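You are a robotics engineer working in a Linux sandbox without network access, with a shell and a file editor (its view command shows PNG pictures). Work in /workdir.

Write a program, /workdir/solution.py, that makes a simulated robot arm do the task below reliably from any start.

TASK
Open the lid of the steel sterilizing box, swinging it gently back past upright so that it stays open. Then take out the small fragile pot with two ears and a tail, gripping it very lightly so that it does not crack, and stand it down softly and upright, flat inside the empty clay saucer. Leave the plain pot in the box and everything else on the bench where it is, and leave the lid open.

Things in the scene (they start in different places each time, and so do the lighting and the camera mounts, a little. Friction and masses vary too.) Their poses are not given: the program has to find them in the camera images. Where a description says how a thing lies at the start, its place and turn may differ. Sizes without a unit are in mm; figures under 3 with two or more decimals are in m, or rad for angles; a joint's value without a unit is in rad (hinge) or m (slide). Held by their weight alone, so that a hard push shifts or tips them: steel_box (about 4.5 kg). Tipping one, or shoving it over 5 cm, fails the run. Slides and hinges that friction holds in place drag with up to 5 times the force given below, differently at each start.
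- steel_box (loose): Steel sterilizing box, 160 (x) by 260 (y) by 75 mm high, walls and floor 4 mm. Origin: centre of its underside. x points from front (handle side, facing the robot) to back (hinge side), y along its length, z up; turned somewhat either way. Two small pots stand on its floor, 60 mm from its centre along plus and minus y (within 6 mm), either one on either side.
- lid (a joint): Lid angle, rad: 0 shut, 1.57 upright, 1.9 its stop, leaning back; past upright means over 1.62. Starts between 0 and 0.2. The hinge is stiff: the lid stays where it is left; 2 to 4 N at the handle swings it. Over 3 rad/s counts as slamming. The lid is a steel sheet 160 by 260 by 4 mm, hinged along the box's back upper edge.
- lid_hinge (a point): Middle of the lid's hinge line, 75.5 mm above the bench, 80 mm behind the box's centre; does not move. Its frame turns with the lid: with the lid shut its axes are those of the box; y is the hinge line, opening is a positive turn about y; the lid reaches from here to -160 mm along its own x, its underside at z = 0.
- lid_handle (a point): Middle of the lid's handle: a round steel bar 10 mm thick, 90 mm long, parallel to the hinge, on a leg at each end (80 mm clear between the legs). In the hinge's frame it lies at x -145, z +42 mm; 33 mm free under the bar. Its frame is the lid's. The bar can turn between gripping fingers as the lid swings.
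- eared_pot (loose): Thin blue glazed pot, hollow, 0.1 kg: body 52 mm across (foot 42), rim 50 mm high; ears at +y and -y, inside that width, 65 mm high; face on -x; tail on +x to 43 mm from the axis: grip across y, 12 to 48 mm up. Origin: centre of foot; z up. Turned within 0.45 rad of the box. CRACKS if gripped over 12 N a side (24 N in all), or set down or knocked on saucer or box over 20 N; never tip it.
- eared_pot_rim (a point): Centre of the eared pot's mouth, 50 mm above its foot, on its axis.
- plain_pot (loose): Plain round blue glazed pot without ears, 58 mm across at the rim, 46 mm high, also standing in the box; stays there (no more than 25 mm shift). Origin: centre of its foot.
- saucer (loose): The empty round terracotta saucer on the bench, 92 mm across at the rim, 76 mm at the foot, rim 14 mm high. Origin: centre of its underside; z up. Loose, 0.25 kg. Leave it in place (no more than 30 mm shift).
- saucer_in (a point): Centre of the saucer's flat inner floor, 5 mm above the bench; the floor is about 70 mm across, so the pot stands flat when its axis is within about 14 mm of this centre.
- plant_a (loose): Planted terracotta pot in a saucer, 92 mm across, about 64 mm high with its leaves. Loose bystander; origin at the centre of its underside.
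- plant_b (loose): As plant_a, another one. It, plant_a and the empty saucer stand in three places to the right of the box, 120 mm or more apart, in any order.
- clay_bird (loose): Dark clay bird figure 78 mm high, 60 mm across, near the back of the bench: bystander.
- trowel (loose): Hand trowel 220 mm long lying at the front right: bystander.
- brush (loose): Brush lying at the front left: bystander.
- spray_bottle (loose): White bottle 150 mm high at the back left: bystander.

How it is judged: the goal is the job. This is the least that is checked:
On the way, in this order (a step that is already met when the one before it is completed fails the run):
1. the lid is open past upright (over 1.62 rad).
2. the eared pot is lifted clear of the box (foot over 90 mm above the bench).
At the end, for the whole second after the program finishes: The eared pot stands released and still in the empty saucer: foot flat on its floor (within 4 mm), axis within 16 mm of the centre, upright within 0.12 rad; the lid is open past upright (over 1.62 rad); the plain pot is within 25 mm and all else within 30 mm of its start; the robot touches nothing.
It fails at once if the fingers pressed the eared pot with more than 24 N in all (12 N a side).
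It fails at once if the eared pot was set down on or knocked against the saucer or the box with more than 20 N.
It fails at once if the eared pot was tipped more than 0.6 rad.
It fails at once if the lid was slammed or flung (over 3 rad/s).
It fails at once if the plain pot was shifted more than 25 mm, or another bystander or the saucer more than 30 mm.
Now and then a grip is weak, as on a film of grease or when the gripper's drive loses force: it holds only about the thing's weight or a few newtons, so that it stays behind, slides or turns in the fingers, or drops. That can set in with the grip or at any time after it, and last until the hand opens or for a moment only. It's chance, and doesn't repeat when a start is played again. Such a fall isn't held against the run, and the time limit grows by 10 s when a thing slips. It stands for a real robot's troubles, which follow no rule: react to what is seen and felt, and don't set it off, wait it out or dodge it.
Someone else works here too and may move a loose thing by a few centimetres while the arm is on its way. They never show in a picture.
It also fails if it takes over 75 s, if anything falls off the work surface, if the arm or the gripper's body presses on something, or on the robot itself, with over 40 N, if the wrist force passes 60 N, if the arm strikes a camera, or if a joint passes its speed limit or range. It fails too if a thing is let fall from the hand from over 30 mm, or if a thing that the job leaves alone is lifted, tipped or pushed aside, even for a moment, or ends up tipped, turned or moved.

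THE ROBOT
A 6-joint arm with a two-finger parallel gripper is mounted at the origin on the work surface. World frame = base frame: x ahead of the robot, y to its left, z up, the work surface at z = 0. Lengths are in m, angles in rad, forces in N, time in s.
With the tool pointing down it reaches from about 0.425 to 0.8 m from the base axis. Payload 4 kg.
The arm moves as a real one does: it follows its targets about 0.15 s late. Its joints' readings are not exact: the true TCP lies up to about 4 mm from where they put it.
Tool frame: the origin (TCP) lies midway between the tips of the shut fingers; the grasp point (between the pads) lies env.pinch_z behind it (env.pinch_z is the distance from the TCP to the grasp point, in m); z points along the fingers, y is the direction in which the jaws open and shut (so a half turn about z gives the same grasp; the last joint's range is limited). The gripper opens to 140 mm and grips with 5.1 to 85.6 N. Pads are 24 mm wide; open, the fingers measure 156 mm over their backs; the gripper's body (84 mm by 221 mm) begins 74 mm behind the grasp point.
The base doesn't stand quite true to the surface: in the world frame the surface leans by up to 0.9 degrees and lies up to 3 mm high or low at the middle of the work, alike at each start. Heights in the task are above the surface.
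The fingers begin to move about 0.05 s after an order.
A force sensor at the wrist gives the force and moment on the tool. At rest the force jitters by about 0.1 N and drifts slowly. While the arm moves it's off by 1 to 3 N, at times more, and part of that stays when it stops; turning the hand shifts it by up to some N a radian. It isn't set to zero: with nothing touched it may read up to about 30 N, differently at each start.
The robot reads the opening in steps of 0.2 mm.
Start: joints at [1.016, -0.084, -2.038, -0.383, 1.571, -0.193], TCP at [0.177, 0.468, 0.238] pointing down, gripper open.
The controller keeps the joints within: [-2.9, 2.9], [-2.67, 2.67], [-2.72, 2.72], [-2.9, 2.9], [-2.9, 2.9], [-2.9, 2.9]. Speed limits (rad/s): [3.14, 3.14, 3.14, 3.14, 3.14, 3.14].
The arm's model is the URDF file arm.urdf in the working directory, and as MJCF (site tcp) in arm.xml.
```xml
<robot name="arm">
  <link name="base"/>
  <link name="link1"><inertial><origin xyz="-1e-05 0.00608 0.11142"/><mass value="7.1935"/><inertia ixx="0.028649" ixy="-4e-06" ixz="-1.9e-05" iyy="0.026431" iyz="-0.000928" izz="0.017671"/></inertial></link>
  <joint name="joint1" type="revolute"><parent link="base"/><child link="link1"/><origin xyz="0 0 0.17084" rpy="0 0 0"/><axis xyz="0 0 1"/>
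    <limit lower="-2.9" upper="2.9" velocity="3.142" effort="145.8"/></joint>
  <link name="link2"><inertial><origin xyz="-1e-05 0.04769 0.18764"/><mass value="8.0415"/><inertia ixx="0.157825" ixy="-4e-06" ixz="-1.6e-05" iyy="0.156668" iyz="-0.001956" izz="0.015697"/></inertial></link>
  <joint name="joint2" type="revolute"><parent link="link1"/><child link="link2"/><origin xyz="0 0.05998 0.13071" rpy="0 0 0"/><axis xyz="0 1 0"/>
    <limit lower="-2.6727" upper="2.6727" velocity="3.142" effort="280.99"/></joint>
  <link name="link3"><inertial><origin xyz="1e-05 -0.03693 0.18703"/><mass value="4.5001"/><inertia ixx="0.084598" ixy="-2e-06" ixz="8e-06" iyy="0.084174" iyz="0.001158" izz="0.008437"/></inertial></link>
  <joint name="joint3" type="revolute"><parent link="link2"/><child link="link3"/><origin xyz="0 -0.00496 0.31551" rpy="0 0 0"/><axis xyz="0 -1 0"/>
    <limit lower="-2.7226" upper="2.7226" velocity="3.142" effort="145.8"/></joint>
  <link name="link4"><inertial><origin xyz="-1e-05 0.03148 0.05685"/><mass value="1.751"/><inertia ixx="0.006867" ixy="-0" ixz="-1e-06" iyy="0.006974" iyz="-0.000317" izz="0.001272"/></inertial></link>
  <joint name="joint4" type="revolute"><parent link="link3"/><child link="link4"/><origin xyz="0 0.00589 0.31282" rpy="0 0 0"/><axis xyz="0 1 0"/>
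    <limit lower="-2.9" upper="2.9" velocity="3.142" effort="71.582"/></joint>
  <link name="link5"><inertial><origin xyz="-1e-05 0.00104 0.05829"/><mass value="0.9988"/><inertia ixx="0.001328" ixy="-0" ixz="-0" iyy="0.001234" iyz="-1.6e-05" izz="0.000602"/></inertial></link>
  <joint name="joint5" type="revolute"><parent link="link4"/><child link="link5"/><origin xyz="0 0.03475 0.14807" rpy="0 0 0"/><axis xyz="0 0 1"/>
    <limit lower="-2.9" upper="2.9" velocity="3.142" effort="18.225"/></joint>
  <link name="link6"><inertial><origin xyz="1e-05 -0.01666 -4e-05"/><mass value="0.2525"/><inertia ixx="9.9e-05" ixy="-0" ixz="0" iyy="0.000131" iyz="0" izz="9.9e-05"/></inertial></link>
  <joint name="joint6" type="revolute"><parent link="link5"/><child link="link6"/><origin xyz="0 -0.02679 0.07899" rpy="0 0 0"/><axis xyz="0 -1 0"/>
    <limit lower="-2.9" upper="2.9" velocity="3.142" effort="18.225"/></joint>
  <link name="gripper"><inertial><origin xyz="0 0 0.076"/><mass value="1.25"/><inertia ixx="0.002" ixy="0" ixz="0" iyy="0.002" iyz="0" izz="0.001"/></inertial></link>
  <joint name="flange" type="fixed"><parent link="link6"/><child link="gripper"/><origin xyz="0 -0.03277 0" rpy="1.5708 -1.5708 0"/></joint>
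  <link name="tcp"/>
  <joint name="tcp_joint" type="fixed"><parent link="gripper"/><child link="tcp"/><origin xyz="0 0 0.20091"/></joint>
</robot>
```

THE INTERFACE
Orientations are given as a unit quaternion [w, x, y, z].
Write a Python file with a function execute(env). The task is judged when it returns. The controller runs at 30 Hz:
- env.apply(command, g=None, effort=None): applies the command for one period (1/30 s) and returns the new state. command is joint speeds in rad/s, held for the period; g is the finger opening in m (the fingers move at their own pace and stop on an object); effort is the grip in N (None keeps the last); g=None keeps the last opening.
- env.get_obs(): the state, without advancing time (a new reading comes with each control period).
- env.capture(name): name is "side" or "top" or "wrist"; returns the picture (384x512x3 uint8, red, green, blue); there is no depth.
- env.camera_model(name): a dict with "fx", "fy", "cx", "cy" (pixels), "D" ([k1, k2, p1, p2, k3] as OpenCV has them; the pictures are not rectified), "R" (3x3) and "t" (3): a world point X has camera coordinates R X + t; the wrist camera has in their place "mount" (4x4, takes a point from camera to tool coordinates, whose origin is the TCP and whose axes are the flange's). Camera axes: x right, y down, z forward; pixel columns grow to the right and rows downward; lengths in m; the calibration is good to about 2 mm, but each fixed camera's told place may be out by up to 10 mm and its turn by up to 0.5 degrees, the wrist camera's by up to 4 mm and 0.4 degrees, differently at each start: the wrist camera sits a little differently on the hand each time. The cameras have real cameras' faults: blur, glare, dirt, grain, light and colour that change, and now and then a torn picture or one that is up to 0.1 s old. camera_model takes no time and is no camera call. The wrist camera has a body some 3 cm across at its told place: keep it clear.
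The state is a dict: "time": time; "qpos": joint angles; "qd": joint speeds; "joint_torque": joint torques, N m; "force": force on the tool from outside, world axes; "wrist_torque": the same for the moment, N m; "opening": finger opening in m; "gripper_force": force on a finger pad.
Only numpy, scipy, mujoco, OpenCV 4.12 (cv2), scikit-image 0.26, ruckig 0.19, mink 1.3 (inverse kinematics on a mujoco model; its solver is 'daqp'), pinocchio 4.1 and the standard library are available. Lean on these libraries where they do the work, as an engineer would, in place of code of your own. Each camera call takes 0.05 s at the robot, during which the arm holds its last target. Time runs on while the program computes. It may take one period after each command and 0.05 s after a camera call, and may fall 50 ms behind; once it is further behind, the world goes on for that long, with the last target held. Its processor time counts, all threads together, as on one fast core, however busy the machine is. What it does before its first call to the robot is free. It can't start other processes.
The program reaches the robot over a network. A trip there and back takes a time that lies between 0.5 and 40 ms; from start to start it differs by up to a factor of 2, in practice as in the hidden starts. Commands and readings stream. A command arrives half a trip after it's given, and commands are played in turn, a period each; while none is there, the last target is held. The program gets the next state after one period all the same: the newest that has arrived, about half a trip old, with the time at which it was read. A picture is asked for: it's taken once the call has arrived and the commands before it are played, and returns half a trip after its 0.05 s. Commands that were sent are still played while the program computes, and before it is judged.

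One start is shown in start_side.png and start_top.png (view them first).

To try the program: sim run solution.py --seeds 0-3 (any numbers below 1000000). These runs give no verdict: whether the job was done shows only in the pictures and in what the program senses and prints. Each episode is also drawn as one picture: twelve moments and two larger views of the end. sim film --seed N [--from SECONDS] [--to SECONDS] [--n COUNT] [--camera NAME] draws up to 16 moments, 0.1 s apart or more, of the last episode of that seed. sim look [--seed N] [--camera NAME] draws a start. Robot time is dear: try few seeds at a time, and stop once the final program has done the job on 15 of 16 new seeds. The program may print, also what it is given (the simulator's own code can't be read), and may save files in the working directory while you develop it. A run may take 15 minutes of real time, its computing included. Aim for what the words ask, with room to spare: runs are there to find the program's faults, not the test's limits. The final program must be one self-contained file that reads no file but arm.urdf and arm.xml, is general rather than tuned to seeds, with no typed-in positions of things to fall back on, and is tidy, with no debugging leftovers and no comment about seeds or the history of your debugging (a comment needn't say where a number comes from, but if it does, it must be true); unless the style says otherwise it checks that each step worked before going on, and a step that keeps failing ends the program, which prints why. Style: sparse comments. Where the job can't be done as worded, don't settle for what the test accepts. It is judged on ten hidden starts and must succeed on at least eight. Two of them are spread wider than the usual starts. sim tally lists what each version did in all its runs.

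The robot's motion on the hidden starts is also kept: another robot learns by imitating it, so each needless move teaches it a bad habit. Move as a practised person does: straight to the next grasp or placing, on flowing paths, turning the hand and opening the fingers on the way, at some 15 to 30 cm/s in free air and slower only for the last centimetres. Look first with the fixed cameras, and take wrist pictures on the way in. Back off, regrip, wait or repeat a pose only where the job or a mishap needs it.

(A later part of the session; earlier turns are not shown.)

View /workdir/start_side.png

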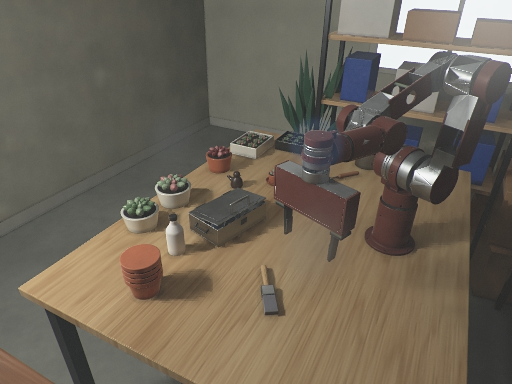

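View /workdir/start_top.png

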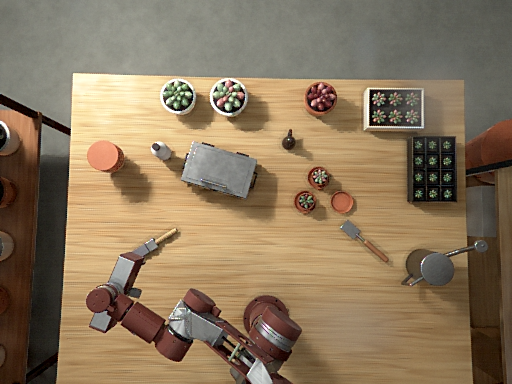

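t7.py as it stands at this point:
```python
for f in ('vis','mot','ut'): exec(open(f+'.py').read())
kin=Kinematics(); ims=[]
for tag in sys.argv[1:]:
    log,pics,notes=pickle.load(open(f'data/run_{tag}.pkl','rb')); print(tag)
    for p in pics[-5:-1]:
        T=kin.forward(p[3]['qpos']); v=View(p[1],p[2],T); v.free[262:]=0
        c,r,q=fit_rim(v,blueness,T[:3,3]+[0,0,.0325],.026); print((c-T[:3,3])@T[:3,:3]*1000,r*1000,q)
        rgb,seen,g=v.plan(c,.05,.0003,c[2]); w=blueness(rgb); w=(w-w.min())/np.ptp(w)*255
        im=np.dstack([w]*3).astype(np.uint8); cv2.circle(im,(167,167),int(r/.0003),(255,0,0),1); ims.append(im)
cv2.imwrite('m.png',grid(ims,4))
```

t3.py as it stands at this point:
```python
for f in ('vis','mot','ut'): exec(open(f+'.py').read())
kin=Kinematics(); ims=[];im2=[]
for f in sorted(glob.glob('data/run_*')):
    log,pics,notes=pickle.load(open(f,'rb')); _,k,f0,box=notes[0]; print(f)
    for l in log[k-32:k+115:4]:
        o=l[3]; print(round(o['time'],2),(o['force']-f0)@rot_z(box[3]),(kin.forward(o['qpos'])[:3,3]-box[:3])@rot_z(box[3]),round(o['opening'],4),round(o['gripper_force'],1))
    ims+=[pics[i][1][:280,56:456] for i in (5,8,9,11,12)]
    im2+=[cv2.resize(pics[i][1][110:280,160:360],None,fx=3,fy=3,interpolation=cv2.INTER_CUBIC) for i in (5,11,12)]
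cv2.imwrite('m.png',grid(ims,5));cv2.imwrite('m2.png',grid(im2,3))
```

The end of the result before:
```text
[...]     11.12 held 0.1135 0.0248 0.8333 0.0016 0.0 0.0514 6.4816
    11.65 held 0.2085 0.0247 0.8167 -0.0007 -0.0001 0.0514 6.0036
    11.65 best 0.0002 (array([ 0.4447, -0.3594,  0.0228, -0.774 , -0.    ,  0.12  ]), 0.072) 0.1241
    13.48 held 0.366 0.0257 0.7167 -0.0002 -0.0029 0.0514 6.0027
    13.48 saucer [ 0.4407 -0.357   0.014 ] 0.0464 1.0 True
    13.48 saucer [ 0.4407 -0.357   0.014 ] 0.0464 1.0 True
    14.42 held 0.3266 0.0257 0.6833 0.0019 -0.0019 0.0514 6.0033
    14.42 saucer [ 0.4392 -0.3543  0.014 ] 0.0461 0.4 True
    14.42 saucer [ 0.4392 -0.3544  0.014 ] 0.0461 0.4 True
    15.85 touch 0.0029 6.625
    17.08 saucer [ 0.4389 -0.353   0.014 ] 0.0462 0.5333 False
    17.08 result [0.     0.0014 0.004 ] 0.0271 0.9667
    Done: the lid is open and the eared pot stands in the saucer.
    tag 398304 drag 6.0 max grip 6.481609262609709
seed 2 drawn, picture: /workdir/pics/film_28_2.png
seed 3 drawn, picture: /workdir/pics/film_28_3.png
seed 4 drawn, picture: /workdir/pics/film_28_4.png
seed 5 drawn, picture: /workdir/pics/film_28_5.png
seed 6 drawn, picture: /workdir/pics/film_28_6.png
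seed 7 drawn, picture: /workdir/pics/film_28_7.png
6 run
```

```bash
cd /workdir; cat > t8.py <<'E'
for f in ('vis','mot','ut'): exec(open(f+'.py').read())
kin=Kinematics(); ims=[]
for tag in sys.argv[1:]:
    log,pics,notes=pickle.load(open(f'data/run_{tag}.pkl','rb'))
    t=np.array([l[3]['time'] for l in log]); P=np.array([kin.forward(l[3]['qpos'])[:3,3] for l in log]); V=np.gradient(P,t,axis=0)
    im=np.full((300,1800,3),255,np.uint8); sx=1800/max(20,t[-1])
    for s in range(int(1800/sx)): cv2.line(im,(int(s*sx),0),(int(s*sx),300),(230,230,230)); cv2.putText(im,str(s),(int(s*sx),12),0,.4,(0,0,0))
    for y in (.1,.2,.3): cv2.line(im,(0,int(290-y*800)),(1800,int(290-y*800)),(230,230,230))
    for y,c in ((np.linalg.norm(V,axis=1),(0,0,0)),(P[:,2],(0,0,255)),(np.array([l[3]['opening'] for l in log]),(0,160,0)),(np.array([np.linalg.norm(l[3]['force']-log[0][3]['force']) for l in log])/100,(255,0,0))):
        cv2.polylines(im,[np.c_[t*sx,290-y*800].astype(np.int32)],False,c,1,cv2.LINE_AA)
    for p in pics: cv2.circle(im,(int(p[3]['time']*sx),295),3,(255,0,255),-1)
    ims.append(im)
cv2.imwrite('m.png',grid(ims,1))
E
python t8.py 364283 228032 691365 398304
python - <<'E'
for f in ('vis','mot','ut'): exec(open(f+'.py').read())
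ims=[]
for tag in ('228032','691365','673842'):
    log,pics,notes=pickle.load(open(f'data/run_{tag}.pkl','rb'))
    ims+=[cv2.resize(p[1][130:280,130:330],None,fx=2,fy=2,interpolation=cv2.INTER_CUBIC) for p in pics[6:11]]
cv2.imwrite('m2.png',grid(ims,5))
E
```

View /workdir/m.png

View /workdir/m2.png

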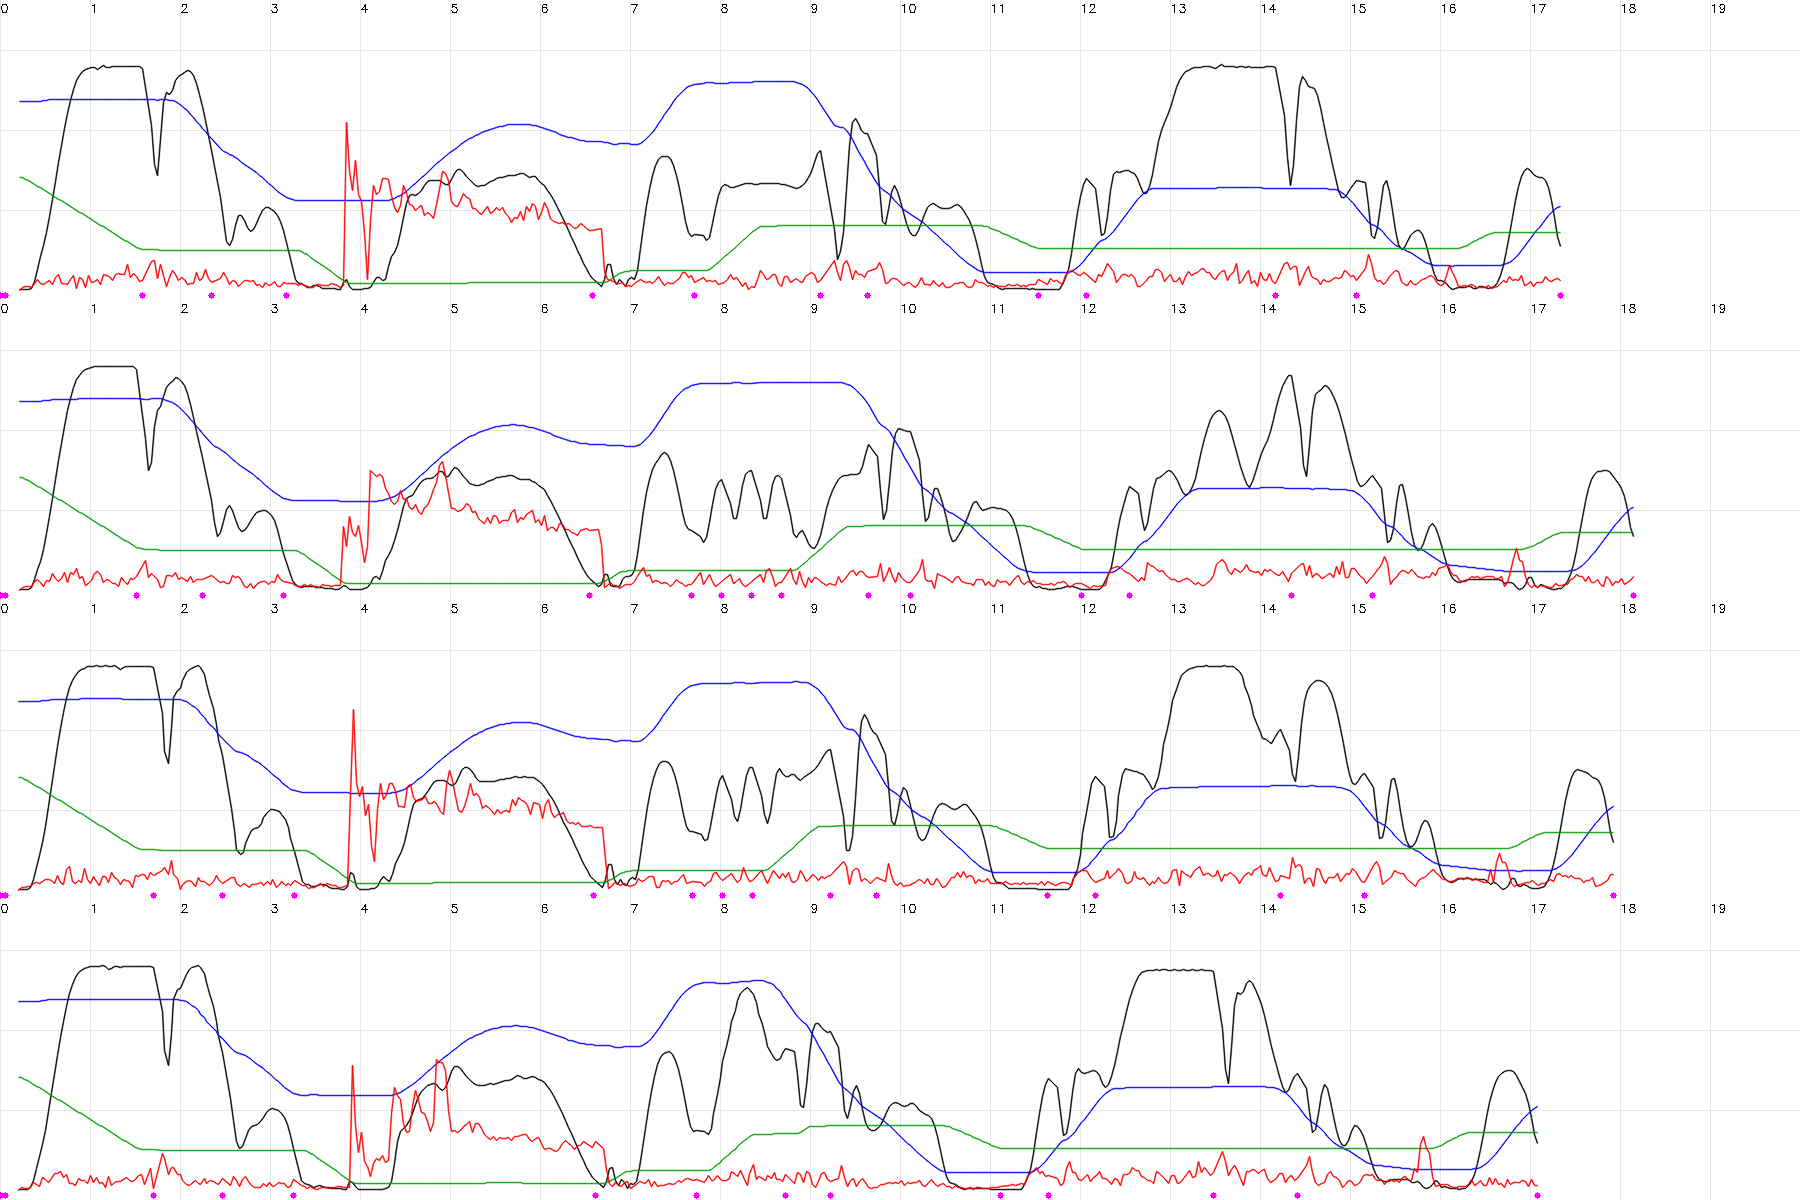

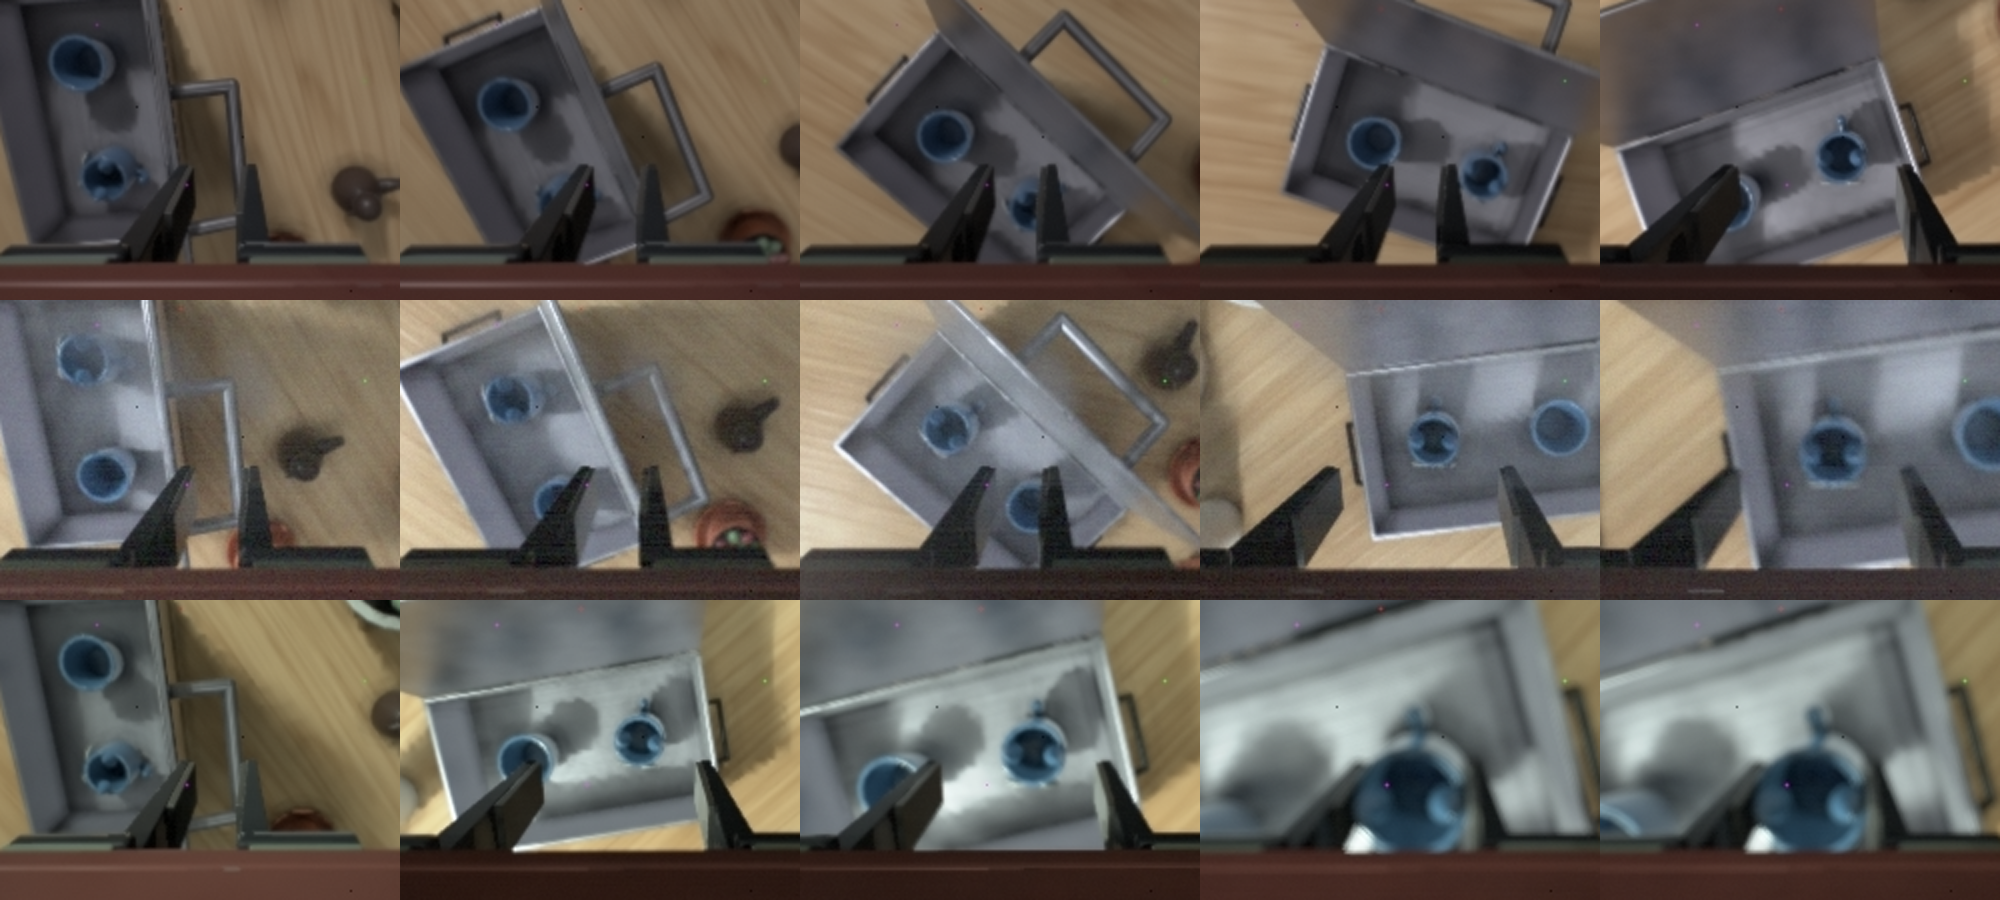

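```bash
cd /workdir; cat > t9.py <<'E'
for f in ('vis','mot','ut'): exec(open(f+'.py').read())
kin=Kinematics()
def ears(view,foot,yaw,z=.054,r=(.011,.017)):
    a=np.linspace(0,2*np.pi,32,endpoint=False)
    v,seen=polar(view,lambda rgb:np.log(rgb.sum(-1)+30),foot+[0,0,z],a,np.linspace(*r,4))
    if not seen.all(): return np.nan
    v=v.mean(1); out=[]
    for h in yaw+np.linspace(-.5,.5,7):
        f=lambda d:np.interp((h+d)%(2*np.pi),a,v,period=2*np.pi)
        out.append((f(np.pi/2)+f(-np.pi/2)-f(0)-f(np.pi))/2)
    return max(out)
for f in sorted(glob.glob('data/run_*')+glob.glob('old/run_*')):
    log,pics,notes=pickle.load(open(f,'rb')); box=[n for n in notes if n[0]=='swing'][0][3]; k0=[n for n in notes if n[0]=='swing'][0][1]
    rows=[]
    for p in pics:
        if p[0]!='wrist' or p[5]<k0+10 or abs(p[3]['opening']-.051)<.003 or p is pics[-1]: continue
        v=mk(p); row={}
        for c,sc in find_discs(v,blueness,np.r_[box[:2],.054],.12,.026,2):
            c,r,q=fit_rim(v,blueness,c,.026); l=(c-box[:3])@rot_z(box[3])
            if q>.45 and abs(abs(l[1])-.06)<.02 and abs(l[0])<.04:
                foot=c-[0,0,.05]; row[l[1]>0]=(find_tail(v,foot,box[3],.7)[1]/sc,ears(v,foot,box[3]),ears(v,foot,box[3],.05,(.013,.019)))
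        rows.append(row)
    e=sum(r.get(True,[0])[0]-r.get(False,[0])[0] for r in rows)>0
    print(f)
    for side in (e,not e): print('  ','E' if side==e else 'P',' | '.join('%5.2f %5.2f %5.2f'%r[side] if side in r else ' '*17 for r in rows))
E
python t9.py
```

```text
data/run_154028.pkl
   E  0.54  0.65  0.73 |  0.57  0.45  0.46 |  0.57  0.54  0.46
   P  0.10 -0.03  0.02 | -0.06 -0.04 -0.02 | -0.04 -0.02 -0.04
data/run_228032.pkl
   E  0.00  0.55  0.70 |                   |                   |  0.61   nan   nan |  0.53  0.71  0.66 |  0.56  0.54  0.48
   P  0.12  0.33  0.37 |  0.04  0.24  0.26 |  0.05  0.09  0.14 |  0.02   nan   nan |                   |                  
data/run_312323.pkl
   E  0.45  0.59  0.62 |  0.52  0.57  0.55 |  0.71  0.40  0.47
   P  0.11  0.24  0.14 |  0.04  0.23  0.17 |  0.03  0.07  0.05
data/run_364283.pkl
   E  0.61  0.48  0.47 |  0.37  0.46  0.28 |  0.58  0.40  0.32
   P  0.05  0.14  0.18 | -0.17   nan   nan |                  
data/run_398304.pkl
   E  0.49  0.80  0.80 |  0.58  0.58  0.56 |  0.59  0.50  0.49
   P  0.07  0.14  0.18 | -0.04  0.04  0.03 | -0.02  0.01 -0.00
data/run_632574.pkl
   E  0.64  0.29  0.37 |  0.73  0.50  0.51 |  0.56  0.41  0.45
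   P  0.12  0.14  0.17 | -0.00  0.21  0.23 | -0.01  0.24  0.29
data/run_673842.pkl
   E  0.26  0.71  0.84 |  0.45  0.52  0.53 |  0.49  0.51  0.54
   P  0.04  0.17  0.19 | -0.02   nan   nan |                  
data/run_691365.pkl
   E  0.09  0.16  0.10 |  0.18  0.25  0.11 |  0.25  0.24  0.15 |  0.35  0.51  0.50 |  0.40  0.49  0.46
   P  0.15  0.07  0.05 |                   |                   |  0.14  0.08  0.05 |  0.07  0.19  0.21
old/run_154028.pkl
   E -0.00  0.69  0.51 | -0.00   nan   nan |  0.41  0.70  0.63 |  0.76  0.68  0.68 |  0.73  0.54  0.55 |  0.63  0.48  0.44
   P -0.07 -0.01  0.07 |  0.04 -0.02  0.07 |  0.00  0.06  0.10 |  0.00  0.06  0.03 |  0.00  0.07  0.01 | -0.02 -0.08 -0.13
old/run_444761.pkl
   E -0.16  0.74  0.60 |  0.52  0.60  0.58 |  0.56  0.59  0.57 |  0.62  0.51  0.52 |  0.62  0.27  0.33 |  0.52  0.28   nan
   P  0.14  0.18  0.20 | -0.00  0.13  0.17 | -0.02  0.33  0.33 | -0.02  0.19  0.19 | -0.02  0.09  0.11 |  0.00  0.15  0.25
old/run_934592.pkl
   E  0.04  0.47  0.53 |  0.27  0.32  0.35 |  0.40  0.40  0.36 |  0.47  0.31  0.36 |  0.34  0.31  0.38 |  0.36  0.23  0.25
   P -0.05  0.01  0.01 |  0.25 -0.03 -0.02 |  0.03  0.04  0.08 |  0.05  0.03  0.10 |  0.03  0.04  0.12 | -0.03  0.05   nan
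```

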